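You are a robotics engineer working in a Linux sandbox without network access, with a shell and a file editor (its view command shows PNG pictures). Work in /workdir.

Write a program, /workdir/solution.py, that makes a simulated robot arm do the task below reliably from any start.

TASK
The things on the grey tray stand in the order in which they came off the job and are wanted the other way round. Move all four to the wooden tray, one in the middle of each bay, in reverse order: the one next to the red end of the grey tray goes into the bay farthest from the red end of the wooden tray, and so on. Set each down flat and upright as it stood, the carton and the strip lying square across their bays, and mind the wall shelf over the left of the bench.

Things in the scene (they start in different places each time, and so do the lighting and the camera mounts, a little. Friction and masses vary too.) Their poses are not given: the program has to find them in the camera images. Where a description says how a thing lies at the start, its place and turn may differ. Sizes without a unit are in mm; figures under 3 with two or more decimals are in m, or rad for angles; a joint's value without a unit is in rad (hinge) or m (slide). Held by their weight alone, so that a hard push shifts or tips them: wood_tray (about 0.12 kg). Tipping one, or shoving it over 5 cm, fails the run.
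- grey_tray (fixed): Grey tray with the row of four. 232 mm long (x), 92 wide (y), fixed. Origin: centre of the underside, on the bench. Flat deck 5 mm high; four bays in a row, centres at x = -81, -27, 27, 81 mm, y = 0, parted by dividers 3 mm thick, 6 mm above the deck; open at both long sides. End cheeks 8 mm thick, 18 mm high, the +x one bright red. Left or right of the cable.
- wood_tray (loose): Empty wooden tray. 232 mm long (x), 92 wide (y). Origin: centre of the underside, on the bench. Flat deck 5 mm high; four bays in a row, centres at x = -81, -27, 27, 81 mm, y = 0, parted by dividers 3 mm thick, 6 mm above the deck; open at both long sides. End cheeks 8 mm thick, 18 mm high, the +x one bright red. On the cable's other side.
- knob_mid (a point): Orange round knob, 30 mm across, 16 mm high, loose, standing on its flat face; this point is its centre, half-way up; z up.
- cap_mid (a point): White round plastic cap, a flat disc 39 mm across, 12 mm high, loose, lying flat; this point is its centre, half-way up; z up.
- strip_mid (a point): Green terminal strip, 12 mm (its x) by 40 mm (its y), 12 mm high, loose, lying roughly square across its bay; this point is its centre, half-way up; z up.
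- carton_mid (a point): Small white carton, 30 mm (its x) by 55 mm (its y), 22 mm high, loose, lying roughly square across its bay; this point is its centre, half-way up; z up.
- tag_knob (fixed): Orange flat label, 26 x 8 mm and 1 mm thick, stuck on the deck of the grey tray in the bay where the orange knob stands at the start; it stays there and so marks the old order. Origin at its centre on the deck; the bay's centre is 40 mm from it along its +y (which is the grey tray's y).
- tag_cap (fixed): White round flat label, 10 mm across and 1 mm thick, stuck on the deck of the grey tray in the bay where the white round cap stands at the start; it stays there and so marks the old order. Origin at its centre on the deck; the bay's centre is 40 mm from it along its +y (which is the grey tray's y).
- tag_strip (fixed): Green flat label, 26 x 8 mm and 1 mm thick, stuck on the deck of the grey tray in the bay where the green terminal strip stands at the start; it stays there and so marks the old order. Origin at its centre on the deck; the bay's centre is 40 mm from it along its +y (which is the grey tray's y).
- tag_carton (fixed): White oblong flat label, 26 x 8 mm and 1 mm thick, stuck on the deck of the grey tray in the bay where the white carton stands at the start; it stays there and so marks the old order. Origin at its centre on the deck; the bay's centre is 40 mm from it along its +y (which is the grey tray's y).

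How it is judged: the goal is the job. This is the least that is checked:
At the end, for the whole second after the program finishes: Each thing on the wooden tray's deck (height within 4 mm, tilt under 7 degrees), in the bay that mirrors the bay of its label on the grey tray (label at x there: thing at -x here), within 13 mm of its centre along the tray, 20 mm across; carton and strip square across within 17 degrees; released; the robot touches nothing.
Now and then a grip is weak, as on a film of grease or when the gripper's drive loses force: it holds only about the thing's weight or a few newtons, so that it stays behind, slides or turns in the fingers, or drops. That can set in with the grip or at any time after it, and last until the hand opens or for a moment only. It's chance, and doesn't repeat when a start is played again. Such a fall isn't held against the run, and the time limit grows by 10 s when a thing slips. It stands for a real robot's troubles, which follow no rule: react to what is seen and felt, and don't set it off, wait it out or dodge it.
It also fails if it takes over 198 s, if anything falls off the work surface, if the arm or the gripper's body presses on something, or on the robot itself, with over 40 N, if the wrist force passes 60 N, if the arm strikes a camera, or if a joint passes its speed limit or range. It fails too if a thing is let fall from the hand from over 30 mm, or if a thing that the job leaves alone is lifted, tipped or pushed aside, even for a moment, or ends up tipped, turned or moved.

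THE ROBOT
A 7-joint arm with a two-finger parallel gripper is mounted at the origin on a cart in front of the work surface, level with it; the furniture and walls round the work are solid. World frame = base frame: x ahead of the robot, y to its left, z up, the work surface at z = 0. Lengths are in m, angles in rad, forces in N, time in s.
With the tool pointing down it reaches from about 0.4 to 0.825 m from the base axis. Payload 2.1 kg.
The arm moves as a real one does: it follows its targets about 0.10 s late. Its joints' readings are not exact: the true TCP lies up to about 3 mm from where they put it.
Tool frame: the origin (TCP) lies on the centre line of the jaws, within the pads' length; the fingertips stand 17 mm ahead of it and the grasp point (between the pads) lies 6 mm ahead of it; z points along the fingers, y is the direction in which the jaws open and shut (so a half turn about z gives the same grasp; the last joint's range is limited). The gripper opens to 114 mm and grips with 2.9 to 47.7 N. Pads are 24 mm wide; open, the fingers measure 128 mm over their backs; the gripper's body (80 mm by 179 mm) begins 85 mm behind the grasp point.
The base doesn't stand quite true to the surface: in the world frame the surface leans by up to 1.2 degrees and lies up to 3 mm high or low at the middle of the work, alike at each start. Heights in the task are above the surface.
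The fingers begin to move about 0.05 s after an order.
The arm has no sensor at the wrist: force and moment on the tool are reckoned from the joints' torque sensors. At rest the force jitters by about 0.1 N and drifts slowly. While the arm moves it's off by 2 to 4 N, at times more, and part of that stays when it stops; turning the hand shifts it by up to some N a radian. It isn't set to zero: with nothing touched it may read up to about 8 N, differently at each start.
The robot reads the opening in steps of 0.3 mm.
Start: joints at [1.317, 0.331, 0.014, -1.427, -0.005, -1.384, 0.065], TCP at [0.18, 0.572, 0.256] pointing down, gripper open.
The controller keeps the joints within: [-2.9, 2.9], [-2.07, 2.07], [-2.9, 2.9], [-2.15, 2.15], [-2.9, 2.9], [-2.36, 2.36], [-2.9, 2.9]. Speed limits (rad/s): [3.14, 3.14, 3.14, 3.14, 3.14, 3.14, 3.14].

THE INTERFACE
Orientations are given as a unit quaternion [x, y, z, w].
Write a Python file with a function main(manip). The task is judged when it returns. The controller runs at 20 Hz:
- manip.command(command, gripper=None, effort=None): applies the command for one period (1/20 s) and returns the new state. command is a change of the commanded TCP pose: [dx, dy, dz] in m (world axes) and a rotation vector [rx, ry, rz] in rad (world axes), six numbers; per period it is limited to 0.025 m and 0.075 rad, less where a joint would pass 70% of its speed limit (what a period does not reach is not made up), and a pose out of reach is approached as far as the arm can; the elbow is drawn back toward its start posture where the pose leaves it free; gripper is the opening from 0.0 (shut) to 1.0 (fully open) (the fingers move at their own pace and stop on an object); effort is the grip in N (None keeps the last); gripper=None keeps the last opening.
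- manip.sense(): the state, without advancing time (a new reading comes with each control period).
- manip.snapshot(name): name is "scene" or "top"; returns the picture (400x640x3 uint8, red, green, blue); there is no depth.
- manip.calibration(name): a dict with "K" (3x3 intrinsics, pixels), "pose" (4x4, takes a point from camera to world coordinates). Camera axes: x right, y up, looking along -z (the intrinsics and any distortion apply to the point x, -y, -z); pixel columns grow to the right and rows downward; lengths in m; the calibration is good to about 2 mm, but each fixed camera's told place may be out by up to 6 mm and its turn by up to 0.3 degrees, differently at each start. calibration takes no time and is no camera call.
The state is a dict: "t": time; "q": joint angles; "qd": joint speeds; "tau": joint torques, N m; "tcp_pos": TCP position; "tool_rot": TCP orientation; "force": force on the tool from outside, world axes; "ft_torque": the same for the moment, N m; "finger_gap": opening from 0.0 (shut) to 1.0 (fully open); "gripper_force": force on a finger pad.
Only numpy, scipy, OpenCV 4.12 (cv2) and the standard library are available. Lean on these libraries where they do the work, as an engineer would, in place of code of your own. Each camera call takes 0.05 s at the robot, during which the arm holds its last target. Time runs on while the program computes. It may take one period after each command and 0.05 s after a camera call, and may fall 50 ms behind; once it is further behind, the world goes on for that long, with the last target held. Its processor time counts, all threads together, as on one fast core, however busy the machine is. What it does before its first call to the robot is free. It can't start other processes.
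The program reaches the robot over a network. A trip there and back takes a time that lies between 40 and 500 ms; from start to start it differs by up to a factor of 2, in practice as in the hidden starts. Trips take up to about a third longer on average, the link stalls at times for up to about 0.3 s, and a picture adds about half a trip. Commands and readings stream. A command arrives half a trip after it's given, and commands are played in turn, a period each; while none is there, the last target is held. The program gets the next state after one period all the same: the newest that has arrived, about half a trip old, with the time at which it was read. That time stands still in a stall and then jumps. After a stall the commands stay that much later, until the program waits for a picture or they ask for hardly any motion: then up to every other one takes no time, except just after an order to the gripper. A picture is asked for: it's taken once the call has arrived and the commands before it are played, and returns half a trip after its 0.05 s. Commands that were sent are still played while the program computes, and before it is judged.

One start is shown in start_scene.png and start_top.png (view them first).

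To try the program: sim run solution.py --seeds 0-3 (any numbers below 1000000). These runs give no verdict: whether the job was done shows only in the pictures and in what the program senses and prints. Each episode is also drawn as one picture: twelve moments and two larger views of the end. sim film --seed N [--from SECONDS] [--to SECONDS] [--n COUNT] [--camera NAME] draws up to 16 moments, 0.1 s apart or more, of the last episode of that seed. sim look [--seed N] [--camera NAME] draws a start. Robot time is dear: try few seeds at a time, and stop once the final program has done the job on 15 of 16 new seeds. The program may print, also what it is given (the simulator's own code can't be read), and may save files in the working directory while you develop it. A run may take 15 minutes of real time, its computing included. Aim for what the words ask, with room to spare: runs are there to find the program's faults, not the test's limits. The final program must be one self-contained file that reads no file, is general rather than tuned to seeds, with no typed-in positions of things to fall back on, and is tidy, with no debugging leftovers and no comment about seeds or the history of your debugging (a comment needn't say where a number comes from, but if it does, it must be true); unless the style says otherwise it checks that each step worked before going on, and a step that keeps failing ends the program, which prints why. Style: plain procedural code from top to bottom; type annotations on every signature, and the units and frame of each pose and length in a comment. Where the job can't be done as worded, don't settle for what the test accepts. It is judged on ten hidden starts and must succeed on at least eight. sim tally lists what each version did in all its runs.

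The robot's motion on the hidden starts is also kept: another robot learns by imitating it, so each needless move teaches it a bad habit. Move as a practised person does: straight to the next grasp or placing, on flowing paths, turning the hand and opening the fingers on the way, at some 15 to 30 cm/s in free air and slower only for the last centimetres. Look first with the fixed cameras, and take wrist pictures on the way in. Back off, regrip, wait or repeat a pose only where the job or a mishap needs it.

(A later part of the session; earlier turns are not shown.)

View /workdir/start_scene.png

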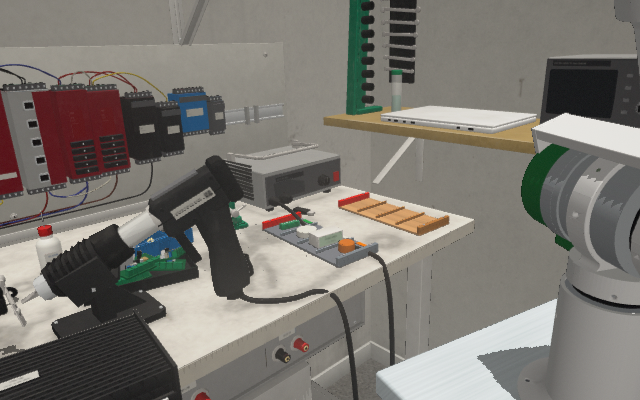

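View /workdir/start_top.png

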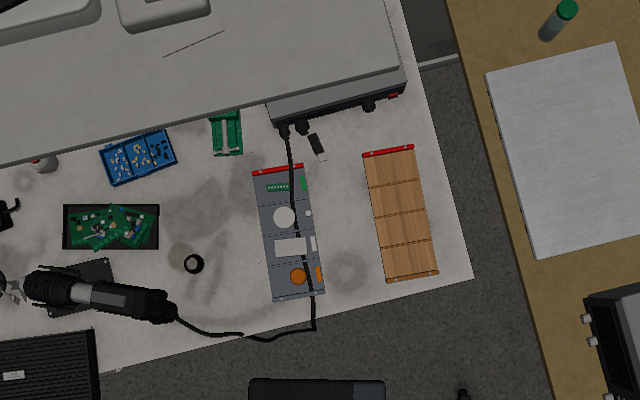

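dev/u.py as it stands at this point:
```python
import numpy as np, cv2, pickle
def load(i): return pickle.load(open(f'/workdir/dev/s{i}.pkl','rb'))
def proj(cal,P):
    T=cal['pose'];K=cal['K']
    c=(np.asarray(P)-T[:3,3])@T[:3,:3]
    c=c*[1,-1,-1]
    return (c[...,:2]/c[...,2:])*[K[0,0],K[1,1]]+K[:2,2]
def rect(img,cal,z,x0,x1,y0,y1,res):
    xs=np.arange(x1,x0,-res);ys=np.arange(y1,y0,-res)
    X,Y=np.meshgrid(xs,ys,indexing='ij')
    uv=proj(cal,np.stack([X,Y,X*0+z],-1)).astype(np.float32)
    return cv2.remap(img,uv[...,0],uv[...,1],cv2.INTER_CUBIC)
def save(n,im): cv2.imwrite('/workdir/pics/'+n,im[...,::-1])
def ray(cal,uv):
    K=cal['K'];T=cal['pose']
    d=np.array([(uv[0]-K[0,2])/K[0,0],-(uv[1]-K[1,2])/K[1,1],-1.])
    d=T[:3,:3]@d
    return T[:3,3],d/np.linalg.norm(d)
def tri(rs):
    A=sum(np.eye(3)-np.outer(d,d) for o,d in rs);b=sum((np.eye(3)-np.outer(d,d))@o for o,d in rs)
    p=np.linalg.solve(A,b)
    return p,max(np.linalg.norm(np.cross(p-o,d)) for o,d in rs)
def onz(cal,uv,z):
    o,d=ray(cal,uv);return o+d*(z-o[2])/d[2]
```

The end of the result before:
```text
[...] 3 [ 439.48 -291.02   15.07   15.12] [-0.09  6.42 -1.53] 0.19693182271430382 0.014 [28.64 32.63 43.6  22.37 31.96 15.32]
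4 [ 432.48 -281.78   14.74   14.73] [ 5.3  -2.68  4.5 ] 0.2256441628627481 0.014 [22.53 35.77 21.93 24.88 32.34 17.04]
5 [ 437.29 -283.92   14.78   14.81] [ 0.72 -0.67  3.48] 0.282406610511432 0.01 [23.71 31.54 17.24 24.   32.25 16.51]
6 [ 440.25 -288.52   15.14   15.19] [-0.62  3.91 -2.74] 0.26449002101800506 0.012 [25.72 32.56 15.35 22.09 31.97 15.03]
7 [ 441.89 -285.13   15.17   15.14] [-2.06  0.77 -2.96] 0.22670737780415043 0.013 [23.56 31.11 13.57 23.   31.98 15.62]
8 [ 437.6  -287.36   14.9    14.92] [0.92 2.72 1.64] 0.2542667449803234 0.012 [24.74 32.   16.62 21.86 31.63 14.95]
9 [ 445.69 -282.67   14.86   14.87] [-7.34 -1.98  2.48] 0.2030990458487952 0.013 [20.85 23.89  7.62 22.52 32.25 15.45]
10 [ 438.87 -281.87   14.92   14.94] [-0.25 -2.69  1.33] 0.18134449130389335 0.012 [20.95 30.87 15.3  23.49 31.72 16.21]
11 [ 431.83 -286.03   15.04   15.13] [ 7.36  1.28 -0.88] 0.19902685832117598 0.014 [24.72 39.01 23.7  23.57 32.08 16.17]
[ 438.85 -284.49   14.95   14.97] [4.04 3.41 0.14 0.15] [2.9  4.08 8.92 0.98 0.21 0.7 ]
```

```bash
cd /workdir; cat > solution.py <<'E'
"""Move four things from the grey tray to the wooden tray, in reverse order.

Lengths are in m, angles in rad, forces in N, times in s. "World" is the robot's base frame.
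  place:     [x, y, yaw] of a tray or a thing, world.
  hand pose: [x, y, z, yaw, pitch, roll] of the point between the fingertips, world. With
             pitch = roll = 0 the fingers point down and the jaws close square to the yaw;
             pitch leans the hand about the jaws' closing direction.
  block:     [x, y, yaw, half length, half width, top] of an upright obstacle, world, its top
             measured from the bench.
  outline:   rows of [x, y, height, nx, ny], edge points in a tray's or thing's own frame with
             their inward normals.
"""
from dataclasses import dataclass
from itertools import product
from typing import Any, Callable, NamedTuple

import cv2
import numpy as np
from scipy.optimize import least_squares, linear_sum_assignment
from scipy.spatial.transform import Rotation

Array = np.ndarray
Camera = dict[str, Array]  # "K" in pixels, "pose" from camera to world


class Thing(NamedTuple):
    size: tuple[float, float, float]  # m, own x, y, z
    is_round: bool
    hue: str
    grip_heights: tuple[float, ...]  # m, fingertips above its underside, the best first


class Grasp(NamedTuple):
    pick: Array  # hand pose
    put: Array  # hand pose
    width: float  # m, of the thing between the jaws
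    opening: float  # m, of the jaws before gripping and after letting go
    height: float  # m, fingertips above the thing's underside


@dataclass
class Arm:
    manip: Any
    pose: Array  # commanded hand pose
    opening: float  # m, commanded
    state: dict[str, Any]  # newest reading


@dataclass
class Scene:
    camera: Camera  # top camera, corrected
    first_picture: Array
    clutter: Array  # blocks
    grey: Array  # place
    wood: Array  # place
    starts: dict[str, Array]  # place of each thing in the first picture
    places: dict[str, Array]  # place of each thing now
    bays: dict[str, int]  # bay of the wooden tray that each thing goes into


class Failure(Exception):
    """The job cannot go on; the message says why."""


THINGS = {
    "knob": Thing((0.030, 0.030, 0.016), True, "orange", (0.005, 0.009)),
    "cap": Thing((0.039, 0.039, 0.012), True, "white", (0.0035, 0.005, 0.008)),
    "strip": Thing((0.012, 0.040, 0.012), False, "green", (0.0035, 0.005, 0.008)),
    "carton": Thing((0.030, 0.055, 0.022), False, "white", (0.011, 0.0155)),
}
BAYS = (-0.081, -0.027, 0.027, 0.081)  # m, tray x
DECK = 0.005  # m above the bench
CHEEK_X = 0.112  # m, tray x of the red cheek's middle

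# The fixed furniture of the cell, world.
BENCH_PLANE = np.array([-0.00076, 0.00668, -0.00474])  # z = [0] + [1] x + [2] y, found by touch
BENCH_CORNER = np.array([0.439, -0.2845, np.radians(15)])  # place of the front right corner
FIXTURES = np.array([  # blocks
    [0.404, 0.337, 1.42, 0.115, 0.027, 0.210],  # heat gun on its stand
    [0.594, -0.440, 0.262, 0.400, 0.150, 0.185],  # low wall shelf on the right
    [0.820, -0.014, 0.262, 0.102, 0.118, 0.092],  # power supply
    [0.690, 0.162, 0.05, 0.048, 0.028, 0.055],  # vice
])
FIXTURE_MARGIN = 0.008  # m, kept from the fixtures on top of MARGIN
MARGIN = 0.002  # m, kept between the hand and any block

PERIOD = 0.05  # s
FULL_OPENING = 0.114  # m
TIP_AHEAD = 0.017  # m, from the TCP to the fingertips
WRIST_BEHIND = 0.340  # m, from the fingertips to the wrist
INNER_REACH = 0.405  # m, least distance of the wrist from the base axis near the bench
START_TCP = np.array([0.18, 0.572, 0.256])  # m, world, commanded at the start
# Hand pose clear of the top camera's view of the bench.
LOOK_POSE = np.array([0.35, -0.06, 0.16, 0.0, 0.0, 0.0])
CARRY_HEIGHT = 0.043  # m, of a thing's underside, or of empty fingertips, above the bench
SPEED = 0.28  # m/s
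TURN_SPEED = 1.2  # rad/s
GRIP_FORCE = 14.0  # N
BUMP_FORCE = 14.0  # N, a rise in upward force that stops a move
MIN_MATCH = 0.45  # least outline match that counts as seen; 1 is perfect
MAX_TRIES = 5  # per thing


# ---------------------------------------------------------------- geometry

def turn(vectors: Array, yaw: Array | float) -> Array:
    """Rotate plane vectors (..., 2) by yaw, rad."""
    c, s = np.cos(yaw), np.sin(yaw)
    x, y = vectors[..., 0], vectors[..., 1]
    return np.stack([c * x - s * y, s * x + c * y], -1)


def along(place: Array, distance: float) -> Array:
    """The place that lies distance (m) along a place's own x."""
    return np.r_[place[:2] + turn(np.array([distance, 0.0]), place[2]), place[2]]


def local(place: Array, xy: Array) -> Array:
    """World points (..., 2) in a place's own frame, m."""
    return turn(xy - place[:2], -place[2])


def wrap(angle: Array | float, period: float) -> Array | float:
    """The angle (rad) brought within half a period of zero."""
    return (angle + period / 2) % period - period / 2


def bench_z(xy: Array) -> Array:
    """World z (m) of the bench under world points (..., 2)."""
    return BENCH_PLANE[0] + xy[..., :2] @ BENCH_PLANE[1:]


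def support(scene: Scene, place: Array) -> float:
    """Height (m) above the bench of what a thing at this place stands on."""
    on_tray = any(np.all(np.abs(local(tray, place[:2])) < (0.116, 0.046))
                  for tray in (scene.grey, scene.wood))
    return DECK if on_tray else 0.0


# ---------------------------------------------------------------- vision

def project(camera: Camera, xy: Array, height: Array | float) -> Array:
    """Pixels of world points (..., 2) that lie height (m) above the bench."""
    points = np.concatenate([xy, (bench_z(xy) + height)[..., None]], -1)
    seen = (points - camera["pose"][:3, 3]) @ (camera["pose"][:3, :3] * [1, -1, -1])
    return seen[..., :2] / seen[..., 2:] * np.diag(camera["K"])[:2] + camera["K"][:2, 2]


def unproject(camera: Camera, pixels: Array, height: float) -> Array:
    """World points (n, 2), m, of pixels (n, 2) that show something height above the bench."""
    flat = (pixels - camera["K"][:2, 2]) / np.diag(camera["K"])[:2]
    rays = (np.c_[flat, np.ones(len(flat))] * [1, -1, -1]) @ camera["pose"][:3, :3].T
    eye = camera["pose"][:3, 3]
    lengths = (height + bench_z(eye) - eye[2]) / (rays[:, 2] - rays[:, :2] @ BENCH_PLANE[1:])
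    return eye[:2] + rays[:, :2] * lengths[:, None]


def sample(image: Array, pixels: Array) -> Array:
    """The image interpolated at pixels (rows, columns, 2)."""
    return cv2.remap(image, pixels.astype(np.float32), None, cv2.INTER_LINEAR)


def correct_camera(told: Camera, picture: Array) -> Camera:
    """Shift and turn the told top camera so that it sees the bench's edges where they are."""
    brightness = cv2.cvtColor(picture, cv2.COLOR_RGB2GRAY).astype(np.float32)
    across = np.arange(-0.025, 0.025, 0.0005)  # m, from floor to bench
    edges = []
    for axis, length in enumerate((0.58, 0.36)):  # front edge, right edge
        band = np.stack(np.meshgrid(across, np.arange(0.01, length, 0.005)), -1)
        band = band[..., ::-1] if axis else band  # m, corner's frame
        pixels = project(told, BENCH_CORNER[:2] + turn(band, BENCH_CORNER[2]), 0.0)
        rise = np.gradient(cv2.GaussianBlur(sample(brightness, pixels), (9, 1), 2), axis=1)
        near_edge = np.abs(across - across[np.median(rise, 0).argmax()]) < 0.0047
        weight = (np.maximum(rise, 1e-3) ** 2 * near_edge)[..., None]
        edges.append((pixels * weight).sum(1) / weight.sum(1))

    def moved(change: Array) -> Camera:  # change: [x, y, yaw], world
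        pose = told["pose"].copy()
        pose[:2, 3] += change[:2]
        pose[:3, :3] = Rotation.from_euler("z", change[2]).as_matrix() @ pose[:3, :3]
        return {"K": told["K"], "pose": pose}

    def misses(change: Array) -> Array:  # m
        return np.concatenate([local(BENCH_CORNER, unproject(moved(change), pixels, 0.0))[:, axis]
                               for axis, pixels in enumerate(edges)])

    result = least_squares(misses, np.zeros(3), loss="soft_l1", f_scale=0.0007, x_scale=0.003)
    if np.median(np.abs(result.fun)) > 0.001:
        raise Failure("the bench's edges are not where the top camera should see them")
    return moved(result.x)


def hue_maps(picture: Array) -> dict[str, Array]:
    """For each colour of interest, a map that is high where the picture shows it."""
    haze = np.float32(np.percentile(picture[::4, ::4], 1))
    smooth = cv2.GaussianBlur(picture.astype(np.float32), (0, 0), 0.6)
    r, g, b = cv2.split(np.maximum(smooth - haze, 0) + 20)
    return {"red": np.minimum(r - g, r - 2 * g + b) / (r + g), "orange": (r - b) / (r + b),
            "green": (g - r) / (g + r), "white": np.log(b) / 2, "dark": -np.log(r + g + b) / 2}


def edge_field(camera: Camera, hue: Array, faint: float) -> Array:
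    """A hue map's gradient in world axes, its length levelling off at 1 beyond faint."""
    slope = np.dstack([cv2.Sobel(hue, cv2.CV_32F, 1, 0), -cv2.Sobel(hue, cv2.CV_32F, 0, 1)]) / 8
    slope = cv2.transform(slope, camera["pose"][:2, :2])
    return slope / (np.hypot(slope[..., :1], slope[..., 1:]) + faint)


def box_outline(size_x: float, size_y: float, height: float) -> Array:
    """Outline of a rectangle, m."""
    xs, ys = (np.linspace(0.002 - size / 2, size / 2 - 0.002, max(3, int(size / 0.005)))
              for size in (size_x, size_y))
    return np.array([(side * size_x / 2, y, height, -side, 0) for side in (1, -1) for y in ys]
                    + [(x, side * size_y / 2, height, 0, -side) for side in (1, -1) for x in xs])


def thing_outline(thing: Thing, base: float) -> Array:
    """Outline of a thing that stands base (m) above the bench."""
    size_x, size_y, size_z = thing.size
    # White things stand out by their lit top, coloured ones by top and sides together.
    height = base + (size_z if thing.hue == "white" else size_z / 2)
    if not thing.is_round:
        return box_outline(size_x, size_y, height)
    normals = turn(np.array([1.0, 0.0]), np.linspace(0, 2 * np.pi, 32, endpoint=False))
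    return np.c_[normals * size_x / 2, np.full(32, height), -normals]


def match(camera: Camera, parts: list[tuple[Array, Array]], places: Array) -> Array:
    """How well the (edge field, outline) parts agree at each of the places (n, 3)."""
    votes = []
    for field, outline in parts:
        xy = places[:, None, :2] + turn(outline[:, :2], places[:, 2:])
        slopes = sample(field, project(camera, xy, outline[:, 2]))
        votes.append((slopes * turn(outline[:, 3:], places[:, 2:])).sum(-1))
    return np.hstack(votes).mean(1)


def grid(place: Array, span: Array, step: Array) -> Array:
    """Places (n, 3) round a place; span and step are [m, m, rad] in its own frame."""
    axes = [np.arange(-n, n + 1) * s for n, s in zip(np.round(span / step), step)]
    offsets = np.stack(np.meshgrid(*axes), -1).reshape(-1, 3)
    return place + np.c_[turn(offsets[:, :2], place[2]), offsets[:, 2]]


def fit(camera: Camera, parts: list[tuple[Array, Array]], place: Array, span: Array,
        step: Array) -> tuple[Array, float]:
    """The best place within span [m, m, rad] of a guess, coarse to fine, and its match."""
    for _ in range(4):
        places = grid(place, span, step)
        scores = match(camera, parts, places)
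        place = places[scores.argmax()]
        span, step = np.minimum(span, step), step / 2
    return place, float(scores.max())


def fit_thing(camera: Camera, field: Array, thing: Thing, base: float, guess: Array,
              reach: tuple[float, float]) -> tuple[Array, float]:
    """Place and match of a thing within reach (m, along its x and y) of a guessed place."""
    span = np.r_[reach, 0.0 if thing.is_round else 0.3]
    return fit(camera, [(field, thing_outline(thing, base))], guess, span,
               np.array([0.003, 0.003, 0.1]))


def find_trays(camera: Camera, hues: dict[str, Array]) -> dict[str, Array]:
    """Places of the "grey" and "wood" trays, each found from its red cheek and long sides."""
    fields = {hue: edge_field(camera, hues[hue], 0.04) for hue in ("red", "orange", "dark")}
    sides = box_outline(0.21, 0.092, DECK)
    sides = sides[sides[:, 3] == 0][::2] - [CHEEK_X, 0, 0, 0, 0]  # cheek's frame
    cheek = box_outline(0.008, 0.092, 0.016)
    red = cv2.morphologyEx((hues["red"] > 0.2).astype(np.uint8), cv2.MORPH_CLOSE, np.ones((9, 9)))
    best = {"grey": (MIN_MATCH, None), "wood": (MIN_MATCH, None)}
    for contour in cv2.findContours(red, cv2.RETR_EXTERNAL, cv2.CHAIN_APPROX_NONE)[0]:
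        xy = unproject(camera, contour[:, 0], 0.016).astype(np.float32)
        centre, (a, b), degrees = cv2.minAreaRect(xy)
        if not (0.065 < max(a, b) < 0.11 and min(a, b) < 0.025):
            continue
        for yaw in np.radians(degrees + 90 * (a > b) + np.array([0, 180])):
            guess = np.r_[centre, wrap(yaw, 2 * np.pi)]
            deck = grid(along(guess, -CHEEK_X), np.array([0.1, 0.04, 0]), np.full(3, 0.01))
            warmth = np.median(sample(hues["orange"], project(camera, deck[None, :, :2], DECK)))
            tray, hue = ("wood", "orange") if warmth > 0.11 else ("grey", "dark")
            place, score = fit(camera, [(fields["red"], cheek), (fields[hue], sides)], guess,
                               np.array([0.002, 0.008, 0.075]), np.array([0.002, 0.002, 0.015]))
            if score > best[tray][0]:
                best[tray] = (score, along(place, -CHEEK_X))
    return {tray: place for tray, (_, place) in best.items() if place is not None}


def find_clutter(camera: Camera, hues: dict[str, Array]) -> Array:
    """Blocks round the small black things that lie loose on the bench."""
    black = (hues["dark"] > np.percentile(hues["dark"], 20) + 0.5).astype(np.uint8)
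    for contour in cv2.findContours(black, cv2.RETR_LIST, cv2.CHAIN_APPROX_NONE)[0]:
        if len(contour) < 45:  # fill rings
            cv2.drawContours(black, [contour], 0, 1, cv2.FILLED)
    black = cv2.morphologyEx(black, cv2.MORPH_OPEN, np.ones((6, 6)))  # drops the cables
    blocks = []
    for contour in cv2.findContours(black, cv2.RETR_LIST, cv2.CHAIN_APPROX_NONE)[0]:
        xy = unproject(camera, contour[:, 0], 0.015).astype(np.float32)
        centre, sides, degrees = cv2.minAreaRect(xy)
        if max(sides) < 0.06:
            half = np.array(sides) / 2 + 0.003
            if max(sides) > 1.5 * min(sides):  # the USB stick, whose bright plug is not in the mask
                half[half.argmax()] += 0.013
            blocks.append([*centre, np.radians(degrees), *half, min(sides)])
    return np.array(blocks).reshape(-1, 6)


def survey(manip: Any) -> Scene:
    """Find the trays and the row of four in the first picture."""
    picture = manip.snapshot("top")
    camera = correct_camera(manip.calibration("top"), picture)
    hues = hue_maps(picture)
    trays = find_trays(camera, hues)
    if len(trays) < 2:
        raise Failure(f"two trays are needed, but only {list(trays)} can be seen")
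    fits = []
    for thing in THINGS.values():
        field = edge_field(camera, hues[thing.hue], 0.02)
        fits.append([fit_thing(camera, field, thing, DECK, along(trays["grey"], x), (0.009, 0.015))
                     for x in BAYS])
    _, bays = linear_sum_assignment([[score for _, score in row] for row in fits], maximize=True)
    places, goal_bays = {}, {}
    for name, row, bay in zip(THINGS, fits, bays):
        places[name], score = row[bay]
        goal_bays[name] = len(BAYS) - 1 - int(bay)
        if score < MIN_MATCH:
            raise Failure(f"the {name} cannot be seen on the grey tray")
    return Scene(camera, picture, find_clutter(camera, hues), trays["grey"], trays["wood"],
                 dict(places), places, goal_bays)


def search(scene: Scene, name: str, picture: Array, hues: dict[str, Array],
           taken: list[Array]) -> tuple[Array, float]:
    """Place and match of a thing anywhere on the bench, away from the taken places."""
    thing, camera = THINGS[name], scene.camera
    field, old_field = (edge_field(camera, maps[thing.hue], 0.006)
                        for maps in (hues, hue_maps(scene.first_picture)))
    change = cv2.absdiff(cv2.blur(picture, (2, 2)), cv2.blur(scene.first_picture, (2, 2))).max(2)
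    changed = cv2.dilate((change > 8).astype(np.uint8), np.ones((21, 21)))
    middle = np.r_[BENCH_CORNER[:2] + turn(np.array([0.18, 0.3]), BENCH_CORNER[2]), BENCH_CORNER[2]]
    spots = grid(middle, np.array([0.18, 0.3, 0]), np.full(3, 0.0035))
    at_start = np.linalg.norm(spots[:, :2] - scene.starts[name][:2], axis=1) < 0.015
    keep = at_start | (sample(changed, project(camera, spots[None, :, :2], DECK))[0] > 0)
    for place in taken:
        keep &= np.linalg.norm(spots[:, :2] - place[:2], axis=1) > 0.018
    spots, at_start = spots[keep], at_start[keep]
    outline = thing_outline(thing, DECK / 2)[::2]
    leads = []
    for yaw in [0.0] if thing.is_round else np.linspace(-np.pi / 2, np.pi / 2, 18, endpoint=False):
        scores = match(camera, [(field, outline)], spots + [0, 0, yaw])
        for i in np.argsort(-scores)[:20]:
            lead = spots[i] + [0, 0, yaw]
            # What matched just as well in the first picture is part of the bench.
            old = 0.0 if at_start[i] else match(camera, [(old_field, outline)], lead[None])[0]
            leads.append((scores[i] - max(old - 0.2, 0.0), lead))
    leads = [lead for _, lead in sorted(leads, key=lambda entry: -entry[0])[:8]]
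    return max((fit_thing(camera, field, thing, support(scene, lead), lead, (0.003, 0.003))
                for lead in leads), key=lambda found: found[1])


def update_scene(scene: Scene, picture: Array) -> None:
    """Find the wooden tray and every thing again, searching for those that have strayed."""
    hues = hue_maps(picture)
    scene.wood = find_trays(scene.camera, hues).get("wood", scene.wood)
    found = {}
    for name, thing in THINGS.items():
        field = edge_field(scene.camera, hues[thing.hue], 0.02)
        guess = scene.places[name]
        place, score = fit_thing(scene.camera, field, thing, support(scene, guess), guess,
                                 (0.006, 0.006))
        if score > 0.68:
            found[name] = place
    for name in THINGS:
        if name not in found:
            found[name], score = search(scene, name, picture, hues, list(found.values()))
            if score < MIN_MATCH:
                raise Failure(f"the {name} cannot be seen standing anywhere on the bench")
    scene.places = found


def goal(scene: Scene, name: str) -> Array:
    """The place where a thing is wanted."""
    return along(scene.wood, BAYS[scene.bays[name]])


def is_home(scene: Scene, name: str) -> bool:
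    """Whether a thing stands in the middle of its bay, and square if it is oblong."""
    place, wanted = scene.places[name], goal(scene, name)
    square = THINGS[name].is_round or abs(wrap(place[2] - wanted[2], np.pi)) < 0.14
    return square and bool(np.all(np.abs(local(wanted, place[:2])) < (0.006, 0.009)))


# ---------------------------------------------------------------- planning

def attitude(poses: Array) -> Rotation:
    """From the hand's frame (x ahead, y along the jaws, z up the fingers) to the world."""
    return Rotation.from_euler("ZYX", poses[..., 3:])


def obstacles(scene: Scene, but: str | None) -> Array:
    """Blocks of the trays, the clutter and all things but the one named."""
    blocks = list(scene.clutter)
    for tray in (scene.grey, scene.wood):
        blocks.append([*tray, 0.116, 0.046, DECK])
        blocks += [[*along(tray, x), 0.0015, 0.046, 0.011] for x in (-0.054, 0.0, 0.054)]
        blocks += [[*along(tray, x), 0.004, 0.046, 0.018] for x in (-CHEEK_X, CHEEK_X)]
    for name, place in scene.places.items():
        if name != but:
            size_x, size_y, size_z = THINGS[name].size
            blocks.append([*place, size_x / 2, size_y / 2, support(scene, place) + size_z])
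    return np.array(blocks)


def distance(poses: Array, points: Array, blocks: Array) -> Array:
    """For each hand pose, the least gap (m) from points in the hand's frame to the blocks."""
    world = poses[:, None, :3] + points @ attitude(poses).as_matrix().transpose(0, 2, 1)
    height = world[..., 2] - bench_z(world)
    gap = height.min(1)
    for block in blocks:
        if np.any(np.linalg.norm(poses[:, :2] - block[:2], axis=1) < np.hypot(*block[3:5]) + 0.2):
            outside = np.abs(local(block, world[..., :2])) - block[3:5]
            apart = np.maximum(np.maximum(outside[..., 0], outside[..., 1]), height - block[5])
            gap = np.minimum(gap, apart.min(1))
    return gap


def clearance(poses: Array, spans: tuple[float, float], blocks: Array) -> Array:
    """For each hand pose, the least room (m) round the hand while its jaws go between spans (m)."""
    inner, outer = min(spans) / 2, max(spans) / 2
    fingers = np.array([(x, side * y, z) for x in np.linspace(-0.012, 0.012, 7) for side in (1, -1)
                        for y, z in ((inner, 0), (outer, 0), (outer + 0.007, 0), (outer + 0.01, 0.03))])
    rim = box_outline(0.046, 0.179, 0.0)[::2, :2]
    rim = np.r_[rim, list(product((0.021, -0.021), (0.088, -0.088)))]
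    bracket = np.array(list(product((-0.06, -0.04), (0.018, -0.018), (0.085, 0.13))))
    body = np.vstack([np.c_[rim, np.full(len(rim), z)] for z in (0.096, 0.145, 0.195)] + [bracket])
    return np.minimum(distance(poses, fingers, blocks),
                      distance(poses, np.r_[body, fingers[::3]], FIXTURES) - FIXTURE_MARGIN)


def best_pose(spot: Array, yaws: Array, usual_yaw: float, pitch: float, spans: tuple[float, float],
              blocks: Array) -> tuple[float, Array]:
    """Cost and hand pose at a spot (m, world): as upright and square as leaves it room."""
    poses = np.array([[*spot, yaw, pitch, roll] for yaw in yaws
                      for roll in (0.0, 0.035, -0.035, 0.07, -0.07, 0.1, -0.1)])
    costs = np.abs(poses[:, 3] - usual_yaw) + 12 * np.abs(poses[:, 5])
    wrist = spot + attitude(poses).apply([0, 0, WRIST_BEHIND])
    costs += 100 * np.maximum(INNER_REACH - np.linalg.norm(wrist[:, :2], axis=1), 0)
    easiest = costs.argmin()
    if clearance(poses[[easiest]], spans, blocks)[0] < MARGIN:
        costs += 1000 * np.maximum(MARGIN - clearance(poses, spans, blocks), 0)
    return float(costs.min()), poses[costs.argmin()]


def plan_grasp(scene: Scene, name: str) -> Grasp:
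    """Choose how to hold a thing so that the hand has room both at its place and at its goal.

    The usual grip is upright and across the tray. Beside a fixture the hand turns or leans.
    """
    thing, blocks = THINGS[name], obstacles(scene, name)
    source, target = scene.places[name].copy(), goal(scene, name)
    usual_yaws = [wrap(place[2], np.pi) for place in (source, target)]
    if thing.is_round:
        usual_yaws[0] = wrap(scene.grey[2], np.pi)
    grips = sorted((0.5 * abs(twist) + 4 * abs(pitch) + 0.3 * rank + 30 * (0.008 - room),
                    twist, pitch, height, room)
                   for twist in ((0.0,) if thing.is_round else (0.0, np.pi / 2, -np.pi / 2))
                   for pitch in (0.0, 0.1, -0.1, 0.2, -0.2, 0.3)
                   for rank, height in enumerate(thing.grip_heights)
                   for room in (0.008, 0.004))
    turns = np.radians([0, 10, -10, 18, -18, 25, -25, 35, -35, 50, -50, 70, -70, 90, -90])
    turns = turns if thing.is_round else turns[:1]
    best_cost, best = np.inf, None
    for cost, twist, pitch, height, room in grips:
        if cost >= best_cost:
            break
        width = thing.size[0 if twist else 1]
        spans, poses = (width, width + 2 * room), []
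        for place, yaw in zip((source, target), usual_yaws):
            # Leaning fingers stand further on, so that their pads stay centred on the thing.
            ahead = -np.tan(pitch) * (thing.size[2] - height) / 2
            xy = along(np.r_[place[:2], yaw + twist], ahead)[:2]
            spot = np.r_[xy, bench_z(xy) + support(scene, place) + height]
            extra, pose = best_pose(spot, yaw + twist + turns, yaw + twist, pitch, spans, blocks)
            cost += extra
            poses.append(pose)
        if cost < best_cost:
            best_cost, best = cost, Grasp(*poses, *spans, height)
    if clearance(np.array(best[:2]), (best.width, best.opening), blocks).min() < -0.004:
        raise Failure(f"there is no room for the hand to move the {name}")
    return best


def ease(times: Array, start: float, duration: float) -> Array:
    """Progress from 0 to 1 of a move that speeds up, cruises and slows down smoothly; times in s."""
    ramp = np.minimum(times - start, start + duration - times) / min(0.4, duration / 2)
    progress = np.cumsum(np.sin(np.clip(ramp, 0, 1) * np.pi / 2) ** 2)
    return progress / progress[-1]


def travel_time(length: float, speed: float) -> float:
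    """Duration (s) of an eased move over length (m or rad) that keeps under speed."""
    cruise = length / speed
    return max(cruise + min(0.4, np.sqrt(0.4 * cruise)), 0.2)


def sweep(start: Array, end: Array, over: float, lead: float, late: float) -> Array:
    """Hand poses, one per period: up to over (m, world z), across and down, as one flowing move.

    The sideways part runs lead (s) ahead of the rest, and the descent is put off by late (s).
    """
    change, top = end - start, max(over, start[2], end[2])
    rise, fall = top - start[2], top - end[2]
    creep = min(fall, 0.008)  # m, the slow last part of the descent
    rise_time, fall_time = travel_time(rise, SPEED), travel_time(fall - creep, SPEED)
    cross_time = max(travel_time(np.linalg.norm(change[:2]), SPEED),
                     travel_time(np.linalg.norm(change[3:]), TURN_SPEED))
    cross_start = 0.18 if start[2] < over - 0.005 else 0.0
    cross_end = cross_start + cross_time + abs(lead)
    fall_end = max(cross_end + 0.17 + late, rise_time + fall_time / 2)
    up = np.array([0, 0, 1.0, 0, 0, 0])
    moves = [(rise * up, 0.0, rise_time),
             (change * [0, 1, 0, 0, 0, 0], cross_start + max(-lead, 0), cross_time),
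             (change * [1, 0, 0, 1, 1, 1], cross_start + max(lead, 0), cross_time)]
    if fall > 0:
        moves += [((creep - fall) * up, max(fall_end - fall_time, 0.0), fall_time),
                  (-creep * up, fall_end - 0.25, 0.5)]
    times = np.arange(PERIOD, max(begin + length for _, begin, length in moves) + PERIOD, PERIOD)
    return start + sum(ease(times, begin, length)[:, None] * step for step, begin, length in moves)


def plan_path(start: Array, end: Array, over: float, spans: tuple[float, float],
              blocks: Array) -> Array:
    """The quickest sweep between two hand poses that keeps clear; over is m above the bench."""
    over += float(max(bench_z(start), bench_z(end)))
    wanted = min(MARGIN, clearance(np.array([start, end]), spans, blocks).min()) - 0.001
    best_room, best = -np.inf, None
    timings = product((0.0, 0.2, -0.2, 0.4, -0.4, 0.7, -0.7), (0.0, 0.2, 0.4, 0.6, 0.9))
    for lead, late in sorted(timings, key=lambda timing: abs(timing[0]) + timing[1]):
        path = sweep(start, end, over, lead, late)
        room = clearance(path, spans, blocks).min()
        if room > best_room:
            best_room, best = room, path
        if room >= wanted:
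            break
    if best_room < wanted - FIXTURE_MARGIN:
        raise Failure("there is no clear path for the hand")
    return best


# ---------------------------------------------------------------- motion

def tcp(pose: Array) -> Array:
    """TCP position (m, world) of a hand pose."""
    return pose[:3] + attitude(pose).apply([0, 0, TIP_AHEAD])


def read_pose(state: dict[str, Any]) -> Array:
    """The hand pose that a reading tells of."""
    tool = Rotation.from_quat(state["tool_rot"])
    hand = tool * Rotation.from_euler("x", np.pi)
    return np.r_[state["tcp_pos"] + tool.apply([0, 0, TIP_AHEAD]), hand.as_euler("ZYX")]


def gap(arm: Arm) -> float:
    """The jaws' opening as read, m."""
    return arm.state["finger_gap"] * FULL_OPENING


def step(arm: Arm, pose: Array) -> None:
    """Command a hand pose and the arm's opening for one period."""
    rotation = (attitude(pose) * attitude(arm.pose).inv()).as_rotvec()
    arm.state = arm.manip.command(np.r_[tcp(pose) - tcp(arm.pose), rotation],
                                  gripper=arm.opening / FULL_OPENING, effort=GRIP_FORCE)
    arm.pose = pose


def hold_until(arm: Arm, done: Callable[[], bool], timeout: float) -> bool:
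    """Keep still until done, at most timeout (s); says whether it came about."""
    for _ in range(round(timeout / PERIOD)):
        step(arm, arm.pose)
        if done():
            return True
    return False


def follow(arm: Arm, path: Array, opening: float, held_gap: float = 0.0) -> str:
    """Run along hand poses, going to opening (m) once clear of the trays.

    Returns "arrived", "bumped", or "slipped" when the jaws close in from held_gap (m).
    """
    free_force = arm.state["force"][2]
    for i, pose in enumerate(path):
        if pose[2] - bench_z(pose) > CARRY_HEIGHT - 0.008 or i > len(path) // 2:
            arm.opening = opening
        velocity = pose - arm.pose
        step(arm, pose)
        if i < len(path) // 2:
            free_force = arm.state["force"][2]
        if arm.state["force"][2] - free_force > BUMP_FORCE:
            step(arm, pose + [0, 0, 0.002, 0, 0, 0])
            return "bumped"
        if gap(arm) < held_gap - 0.004:
            velocity[2] = max(velocity[2], 0.0)
            for share in (0.7, 0.4, 0.15):
                step(arm, arm.pose + share * velocity)
            return "slipped"
    return "arrived"


def grip(arm: Arm, grasp: Grasp) -> bool:
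    """Close the jaws; says whether they hold the thing, with the hand where it should be."""
    gaps = []

    def stopped() -> bool:
        gaps.append((arm.state["t"], gap(arm)))
        before = [width for time, width in gaps if time < arm.state["t"] - 0.03]
        still = bool(before) and abs(before[-1] - gap(arm)) < 0.0005
        return still and gap(arm) < grasp.opening - 0.003 and (
            arm.state["gripper_force"] > 0.05 or gap(arm) < 0.003)

    arm.opening = 0.0
    hold_until(arm, stopped, 1.5)
    on_target = np.linalg.norm(read_pose(arm.state)[:3] - arm.pose[:3]) < 0.005
    return bool(on_target) and abs(gap(arm) - grasp.width) < 0.005


def release(arm: Arm, grasp: Grasp) -> None:
    """Open the jaws from round a thing that stands on something."""
    arm.opening = min(max(grasp.opening, gap(arm) + 0.008), FULL_OPENING)
    if not hold_until(arm, lambda: abs(gap(arm) - arm.opening) < 0.005, 2.0):
        raise Failure("the jaws do not open")


def move_thing(arm: Arm, scene: Scene, name: str) -> str | None:
    """Take a thing to its bay. Returns what went wrong, or None."""
    grasp, blocks = plan_grasp(scene, name), obstacles(scene, name)
    path = plan_path(arm.pose, grasp.pick, CARRY_HEIGHT,
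                     (grasp.opening, grasp.opening), blocks)
    if follow(arm, path, grasp.opening) != "arrived":
        return "the fingers met something on the way down"
    if not grip(arm, grasp):
        release(arm, grasp)
        return "the jaws did not close on it as they should"
    outcome = "slipped"
    while outcome == "slipped":
        if gap(arm) < 0.006:
            return "it slipped out of the fingers"
        path = plan_path(arm.pose, grasp.put, CARRY_HEIGHT + grasp.height,
                         (grasp.width, grasp.width), blocks)
        outcome = follow(arm, path, 0.0, gap(arm))
        if outcome == "slipped":
            hold_until(arm, lambda: gap(arm) < 0.006, 0.6)
    hold_until(arm, lambda: False, 2 * PERIOD)  # the arm trails its target by this much
    release(arm, grasp)
    scene.places[name] = goal(scene, name)
    return None if outcome == "arrived" else "it touched down early"


def look(arm: Arm, scene: Scene) -> None:
    """Draw the hand back out of the top camera's view and see where everything is."""
    path = plan_path(arm.pose, LOOK_POSE, CARRY_HEIGHT, (arm.opening, arm.opening),
                     obstacles(scene, None))
    for pose in path:
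        step(arm, pose)
    update_scene(scene, arm.manip.snapshot("top"))
    arm.state = arm.manip.sense()
    if np.linalg.norm(read_pose(arm.state)[:3] - arm.pose[:3]) > 0.005:
        hold_until(arm, lambda: False, 0.5)  # a command was cut short: go on from the true pose
        arm.pose = read_pose(arm.state)


def next_thing(scene: Scene) -> str | None:
    """The next thing to move: along the row, but first any that lies in another's way."""
    waiting = sorted((name for name in THINGS if not is_home(scene, name)),
                     key=lambda name: -scene.bays[name])
    for name in waiting:
        others = [place[:2] for other, place in scene.places.items() if other != name]
        if not np.any(np.all(np.abs(local(goal(scene, name), np.array(others))) < (0.04, 0.06), 1)):
            return name
    return waiting[0] if waiting else None


def main(manip: Any) -> None:
    """Reverse the row onto the wooden tray, then confirm it by sight."""
    state = manip.sense()
    start = np.r_[START_TCP - [0, 0, TIP_AHEAD], read_pose(state)[3], 0.0, 0.0]  # hand pose
    arm = Arm(manip, start, FULL_OPENING, state)
    tries = dict.fromkeys(THINGS, 0)
    try:
        scene = survey(manip)
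        while (name := next_thing(scene)) is not None:
            tries[name] += 1
            if tries[name] > MAX_TRIES:
                raise Failure(f"the {name} is not in its bay after {MAX_TRIES} tries")
            trouble = move_thing(arm, scene, name)
            print(f"{arm.state['t']:.1f} s, {name}: {trouble or 'set down'}")
            if trouble or next_thing(scene) is None:
                look(arm, scene)
    except Failure as failure:
        print(f"Stopped: {failure}.")
        return
    for name, place in scene.places.items():
        x, y = 1000 * local(goal(scene, name), place[:2])  # mm, tray's frame
        print(f"{name}: seen in bay {scene.bays[name] + 1}, {x:+.1f} mm along, {y:+.1f} mm across")
    print("Done: all four stand on the wooden tray in reverse order.")
E
cat > dev/off.py <<'E'
import sys,time;sys.path.insert(0,'/workdir')
from u import load,pickle,np,cv2,save
import solution as S
np.set_printoptions(precision=3,suppress=True,linewidth=200)
class M:
    def __init__(s,im,cal): s.im,s.cal=im,cal
    def snapshot(s,n): return s.im
    def calibration(s,n): return s.cal
def cases():
    for i in range(12): d=load(i);yield i,M(d['top'],d['top_cal'])
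    cal=load(1)['top_cal']
    for k,(w,T,th) in pickle.load(open('/workdir/dev/reg.pkl','rb')).items(): yield k,M(w,cal)
if __name__=='__main__':
  for k,m in cases():
    t0=time.process_time()
    try:
        sc=S.survey(m);t1=time.process_time()-t0
        pose=np.r_[.18,.572,.239,1.267,0,0];out=[];tt=0;tmax=0
        while (n:=S.next_thing(sc)):
            t0=time.process_time()
            g=S.plan_grasp(sc,n);b=S.obstacles(sc,n)
            p1=S.plan_path(pose,g.pick,S.CARRY_HEIGHT,(g.opening,)*2,b);p2=S.plan_path(g.pick,g.put,S.CARRY_HEIGHT+g.height,(g.width,)*2,b)
            tmax=max(tmax,time.process_time()-t0)
            c=S.clearance(np.array(g[:2]),(g.width,g.opening),b);cp=[S.clearance(p1,(g.opening,)*2,b).min(),S.clearance(p2,(g.width,)*2,b).min()]
            rel=np.degrees([g.pick[3]-sc.grey[2],g.put[3]-sc.wood[2],g.pick[4],g.pick[5],g.put[5]]).round()
            if abs(rel[1:]).max()>0 or abs(rel[0])>9 or min(*c,*cp)<0.0009 or g.opening-g.width<.015: out.append(f"\n      {n} bay{sc.bays[n]} {rel} h{g.height*1000} room{(g.opening-g.width)*500:.0f} c{c*1000} p{np.array(cp)*1000}")
            pose=g.put;sc.places[n]=S.goal(sc,n);tt+=(len(p1)+len(p2))*.05
        p=S.plan_path(pose,S.LOOK_POSE,S.CARRY_HEIGHT,(g.opening,)*2,S.obstacles(sc,None))
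        print(k,f"cpu {t1:.2f} {tmax:.2f} T {tt:.1f}+{len(p)*.05:.1f}",len(sc.clutter),''.join(out))
    except S.Failure as e: print(k,'FAIL',e)
E
cd dev; python3 off.py
```

```text
0 cpu 0.19 0.14 T 15.0+1.2 6 
1 cpu 0.15 0.22 T 18.2+2.1 4 
      carton bay1 [94. 90.  0.  0.  0.] h11.0 room8 c[4.816 4.759] p[4.816 4.805]
      strip bay0 [84. 90.  0.  0.  0.] h8.0 room8 c[2.043 4.5  ] p[-1.     4.855]
2 cpu 0.14 0.15 T 14.8+1.2 14 
      cap bay0 [ 0. -0.  0.  0.  0.] h8.0 room8 c[4.737 4.738] p[-0.     4.782]
3 cpu 0.14 0.23 T 20.4+2.1 7 
      cap bay1 [ -0. -25.   0.   0.   0.] h8.0 room8 c[4.722 1.994] p[-0.     2.867]
      strip bay0 [86. 90.  0.  0.  0.] h8.0 room8 c[3.286 4.5  ] p[-2.084  4.855]
4 cpu 0.15 0.15 T 15.7+1.0 7 
      strip bay2 [-4.  0.  0.  0.  0.] h8.0 room8 c[4.744 4.731] p[0.5   4.776]
5 cpu 0.15 0.15 T 16.6+1.1 7 
      cap bay1 [0. 0. 0. 0. 0.] h8.0 room8 c[4.524 4.739] p[-0.     4.524]
6 cpu 0.15 0.12 T 17.6+1.2 8 
      strip bay0 [-2.  0.  0.  0.  0.] h8.0 room8 c[4.73  4.727] p[0.5   4.773]
7 cpu 0.15 0.15 T 16.3+1.0 7 
      knob bay1 [0. 0. 0. 0. 0.] h9.0 room8 c[5.758 5.746] p[-4.5    5.798]
8 cpu 0.15 0.14 T 15.7+1.2 5 
9 cpu 0.14 0.24 T 17.8+1.3 10 
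      carton bay1 [-84. -90.   0.   0.   0.] h11.0 room8 c[3.749 4.774] p[3.    4.813]
      cap bay0 [ 0. 18.  0.  0.  0.] h8.0 room8 c[4.718 2.84 ] p[4.718 2.84 ]
10 cpu 0.14 0.14 T 15.2+1.2 8 
      cap bay2 [0. 0. 0. 0. 0.] h8.0 room8 c[4.735 4.716] p[-0.     4.768]
11 cpu 0.14 0.15 T 15.6+1.2 10 
      knob bay2 [ 0. -0.  0.  0.  0.] h9.0 room8 c[5.763 5.761] p[-4.5    5.805]
100 cpu 0.33 0.14 T 15.2+1.3 5 
101 cpu 0.15 0.15 T 15.4+1.2 7 
      cap bay2 [0. 0. 0. 0. 0.] h8.0 room8 c[4.722 4.729] p[-0.     4.776]
102 cpu 0.15 0.13 T 17.9+1.2 10 
      strip bay0 [2. 0. 0. 0. 0.] h8.0 room8 c[4.723 4.72 ] p[0.5   4.769]
103 cpu 0.16 0.15 T 15.4+1.2 5 
      cap bay1 [0. 0. 0. 0. 0.] h8.0 room8 c[4.716 2.58 ] p[-0.    2.58]
104 cpu 0.15 0.14 T 15.2+1.3 5 
105 cpu 0.16 0.14 T 15.3+1.3 5 
      knob bay2 [ 0. -0.  0.  0.  0.] h9.0 room8 c[5.752 5.751] p[-4.5  5.8]
106 cpu 0.15 0.15 T 17.3+1.1 5 
      strip bay0 [-4.  0.  0.  0.  0.] h8.0 room8 c[4.73  4.732] p[0.5   4.777]
107 cpu 0.22 0.14 T 16.9+1.2 5 
      cap bay1 [0. 0. 0. 0. 0.] h8.0 room8 c[4.719 4.713] p[-0.     4.766]
108 cpu 0.15 0.14 T 16.2+1.1 6 
      strip bay1 [-5.  0.  0.  0.  0.] h8.0 room8 c[4.739 4.712] p[0.5   4.764]
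109 cpu 0.20 0.15 T 15.4+1.1 4 
110 cpu 0.18 0.15 T 15.9+1.1 6 
111 cpu 0.15 0.15 T 14.6+1.3 9 
      knob bay0 [0. 0. 0. 0. 0.] h9.0 room8 c[5.749 5.743] p[-4.5    5.796]
112 cpu 0.15 0.15 T 14.6+1.1 5 
      knob bay1 [0. 0. 0. 0. 0.] h9.0 room8 c[5.764 5.757] p[-4.5    5.803]
113 cpu 0.16 0.13 T 18.2+1.3 5 
      knob bay0 [0. 0. 0. 0. 0.] h9.0 room8 c[5.75 5.76] p[-4.5    5.805]
114 cpu 0.15 0.14 T 17.2+1.1 5 
      knob bay0 [0. 0. 6. 0. 0.] h9.0 room8 c[4.55  4.554] p[-4.5    4.603]
115 cpu 0.15 0.14 T 15.6+1.0 5 
      cap bay2 [0. 0. 0. 0. 0.] h8.0 room8 c[4.717 4.728] p[-0.     4.775]
116 cpu 0.15 0.12 T 16.5+1.3 9 
      knob bay2 [0. 0. 0. 0. 0.] h9.0 room8 c[5.744 5.751] p[-4.5  5.8]
117 cpu 0.15 0.14 T 16.5+1.1 8 
118 cpu 0.15 0.12 T 18.1+1.2 3 
      strip bay2 [1. 0. 0. 0. 0.] h8.0 room8 c[4.728 4.712] p[0.5   4.764]
119 cpu 0.15 0.14 T 15.0+1.1 7 
      cap bay0 [0. 0. 0. 0. 0.] h8.0 room8 c[4.736 4.739] p[-0.     4.783]
120 cpu 0.14 0.16 T 16.2+1.1 8 
      strip bay2 [-4.  0.  0.  0.  0.] h8.0 room8 c[4.725 4.725] p[0.5   4.773]
121 cpu 0.15 0.28 T 15.5+1.4 1 
      cap bay3 [-0.  0.  0.  0. -2.] h8.0 room8 c[4.723 3.951] p[4.723 4.133]
      knob bay0 [-0.  0.  0.  0.  0.] h9.0 room8 c[5.75  5.755] p[-4.5    5.802]
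122 cpu 0.15 0.14 T 14.9+1.1 7 
      cap bay0 [ 0. -0.  0.  0.  0.] h8.0 room8 c[4.733 4.737] p[-0.     4.781]
123 cpu 0.15 0.31 T 15.0+1.2 9 
      knob bay2 [0. 0. 0. 0. 0.] h9.0 room8 c[5.759 5.757] p[-4.5    5.803]
      strip bay1 [ 1.  0. 11.  0.  0.] h8.0 room8 c[2.347 2.346] p[2.347 2.392]
124 cpu 0.15 0.27 T 16.9+1.7 7 
      knob bay2 [0. 0. 0. 0. 0.] h9.0 room8 c[5.747 5.751] p[-4.5  5.8]
      cap bay1 [  0. -10.   0.   0.   0.] h8.0 room8 c[4.718 4.629] p[4.718 4.629]
      strip bay0 [-86. -90.   0.   0.   0.] h5.0 room4 c[1.867 1.859] p[-2.053  1.88 ]
125 cpu 0.15 0.13 T 15.6+1.2 4 
      knob bay0 [-0.  0.  0.  0.  0.] h9.0 room8 c[5.759 5.745] p[-4.5    5.797]
126 cpu 0.15 0.12 T 17.9+1.3 5 
      cap bay1 [-0.  0.  0.  0.  0.] h8.0 room8 c[4.713 4.715] p[-0.     4.767]
127 cpu 0.15 0.15 T 16.6+1.2 11 
      knob bay2 [-0.  0.  0.  0.  0.] h9.0 room8 c[5.745 5.746] p[-4.5    5.797]
128 cpu 0.15 0.14 T 16.2+1.0 4 
      strip bay0 [-6.  0.  0.  0.  0.] h8.0 room8 c[4.739 4.713] p[0.5   4.765]
129 cpu 0.15 0.14 T 16.3+1.0 6 
      cap bay2 [ 0. -0.  0.  0.  0.] h8.0 room8 c[4.715 4.729] p[-0.     4.776]
130 cpu 0.15 0.14 T 15.8+1.0 6 
      knob bay0 [-0.  0.  0.  0.  0.] h9.0 room8 c[5.754 5.752] p[-4.5    5.801]
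131 cpu 0.14 0.14 T 15.0+1.2 6 
      knob bay2 [-0. -0.  0.  0.  0.] h9.0 room8 c[5.76 5.75] p[-4.5  5.8]
132 cpu 0.14 0.15 T 16.4+1.1 12 
      cap bay0 [-0. -0.  0.  0.  0.] h8.0 room8 c[4.716 4.714] p[-0.     4.767]
133 cpu 0.14 0.13 T 16.4+1.2 6 
      knob bay0 [-0.  0.  0.  0.  0.] h9.0 room8 c[5.751 5.745] p[-4.5    5.797]
134 cpu 0.16 0.16 T 14.9+1.1 8 
      cap bay1 [0. 0. 0. 0. 0.] h8.0 room8 c[4.718 4.721] p[-0.     4.771]
135 cpu 0.15 0.15 T 14.9+1.0 5 
      strip bay2 [-6. -0.  0.  0.  0.] h8.0 room8 c[4.722 4.722] p[0.5  4.77]
136 cpu 0.15 0.15 T 14.4+1.0 2 
137 cpu 0.15 0.15 T 14.9+1.3 2 
138 cpu 0.15 0.24 T 15.8+1.2 5 
      cap bay3 [ -0. -18.   0.   0.   0.] h8.0 room8 c[4.714 2.401] p[4.714 2.401]
      knob bay0 [-0. -0.  0.  0.  0.] h9.0 room8 c[5.744 5.76 ] p[-4.5    5.805]
139 cpu 0.16 0.15 T 15.5+1.4 10 
140 cpu 0.15 0.14 T 15.1+1.3 7 
      strip bay0 [6. 0. 0. 0. 0.] h8.0 room8 c[4.717 4.73 ] p[0.5   4.776]
141 cpu 0.15 0.17 T 20.4+1.4 9 
      carton bay1 [89. 90.  0.  0.  0.] h11.0 room8 c[4.751 4.5  ] p[3.5   4.803]
      knob bay0 [-0. 35.  0.  0.  0.] h9.0 room4 c[4.262 2.257] p[4.    1.721]
142 cpu 0.14 0.14 T 15.6+1.2 6 
      knob bay0 [0. 0. 0. 0. 0.] h9.0 room8 c[5.744 5.758] p[-4.5    5.804]
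143 cpu 0.14 0.15 T 16.3+1.1 12 
144 cpu 0.15 0.14 T 15.9+1.2 10 
      cap bay1 [ 0. -0.  0.  0.  0.] h8.0 room8 c[4.737 4.717] p[-0.     4.769]
145 cpu 0.15 0.14 T 15.7+1.4 3 
      knob bay2 [-0.  0.  0.  0.  0.] h9.0 room8 c[5.759 3.831] p[-4.5    3.831]
146 cpu 0.15 0.14 T 14.6+1.2 6 
      knob bay1 [-0.  0.  0.  0.  0.] h9.0 room8 c[5.756 5.748] p[-4.5    5.798]
147 cpu 0.15 0.12 T 17.8+1.2 4 
      cap bay1 [ 0. -0.  0.  0.  0.] h8.0 room8 c[4.724 4.721] p[-0.     4.771]
148 cpu 0.15 0.15 T 15.5+1.2 8 
      strip bay0 [-0.  0.  0.  0.  0.] h8.0 room8 c[4.717 4.731] p[0.5   4.776]
149 cpu 0.15 0.13 T 14.5+1.2 6 
      knob bay0 [ 0. -0.  0.  0.  0.] h9.0 room8 c[5.747 5.743] p[-4.5    5.796]
150 cpu 0.15 0.31 T 16.6+1.0 3 
      strip bay3 [-86. -90.   0.   0.   0.] h8.0 room8 c[1.814 4.5  ] p[1.378 4.877]
      knob bay2 [0. 0. 0. 0. 0.] h9.0 room8 c[3.273 5.761] p[-3.     3.273]
      cap bay0 [0. 0. 0. 0. 0.] h8.0 room8 c[4.73  4.736] p[-0.     4.781]
151 cpu 0.16 0.12 T 15.1+1.0 3 
      cap bay0 [0. 0. 0. 0. 0.] h8.0 room8 c[4.72  4.715] p[-0.     4.767]
152 cpu 0.14 0.11 T 17.9+1.2 4 
      knob bay2 [0. 0. 0. 0. 0.] h9.0 room8 c[5.751 5.755] p[-4.5    5.802]
153 cpu 0.14 0.15 T 14.6+1.0 8 
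      knob bay0 [-0.  0.  0.  0.  0.] h9.0 room8 c[5.746 5.751] p[-4.5  5.8]
154 cpu 0.14 0.14 T 15.1+1.4 9 
      strip bay0 [5. 0. 0. 0. 0.] h8.0 room8 c[4.72  4.712] p[0.5   4.764]
155 cpu 0.14 0.14 T 14.8+1.2 5 
      cap bay1 [-0.  0.  0.  0.  0.] h8.0 room8 c[4.721 4.716] p[-0.     4.768]
156 cpu 0.14 0.13 T 17.4+1.1 9 
      knob bay2 [-0.  0.  0.  0.  0.] h9.0 room8 c[5.762 5.748] p[-4.5    5.798]
157 cpu 0.14 0.13 T 16.3+1.0 7 
158 cpu 0.14 0.12 T 18.2+1.7 7 
      carton bay0 [-93. -90.   0.   0.   0.] h15.5 room8 c[2.258 2.566] p[2.258 5.   ]
159 cpu 0.14 0.14 T 14.7+1.2 4 
      cap bay2 [-0. -0.  0.  0.  0.] h8.0 room8 c[4.731 4.715] p[-0.     4.768]
```

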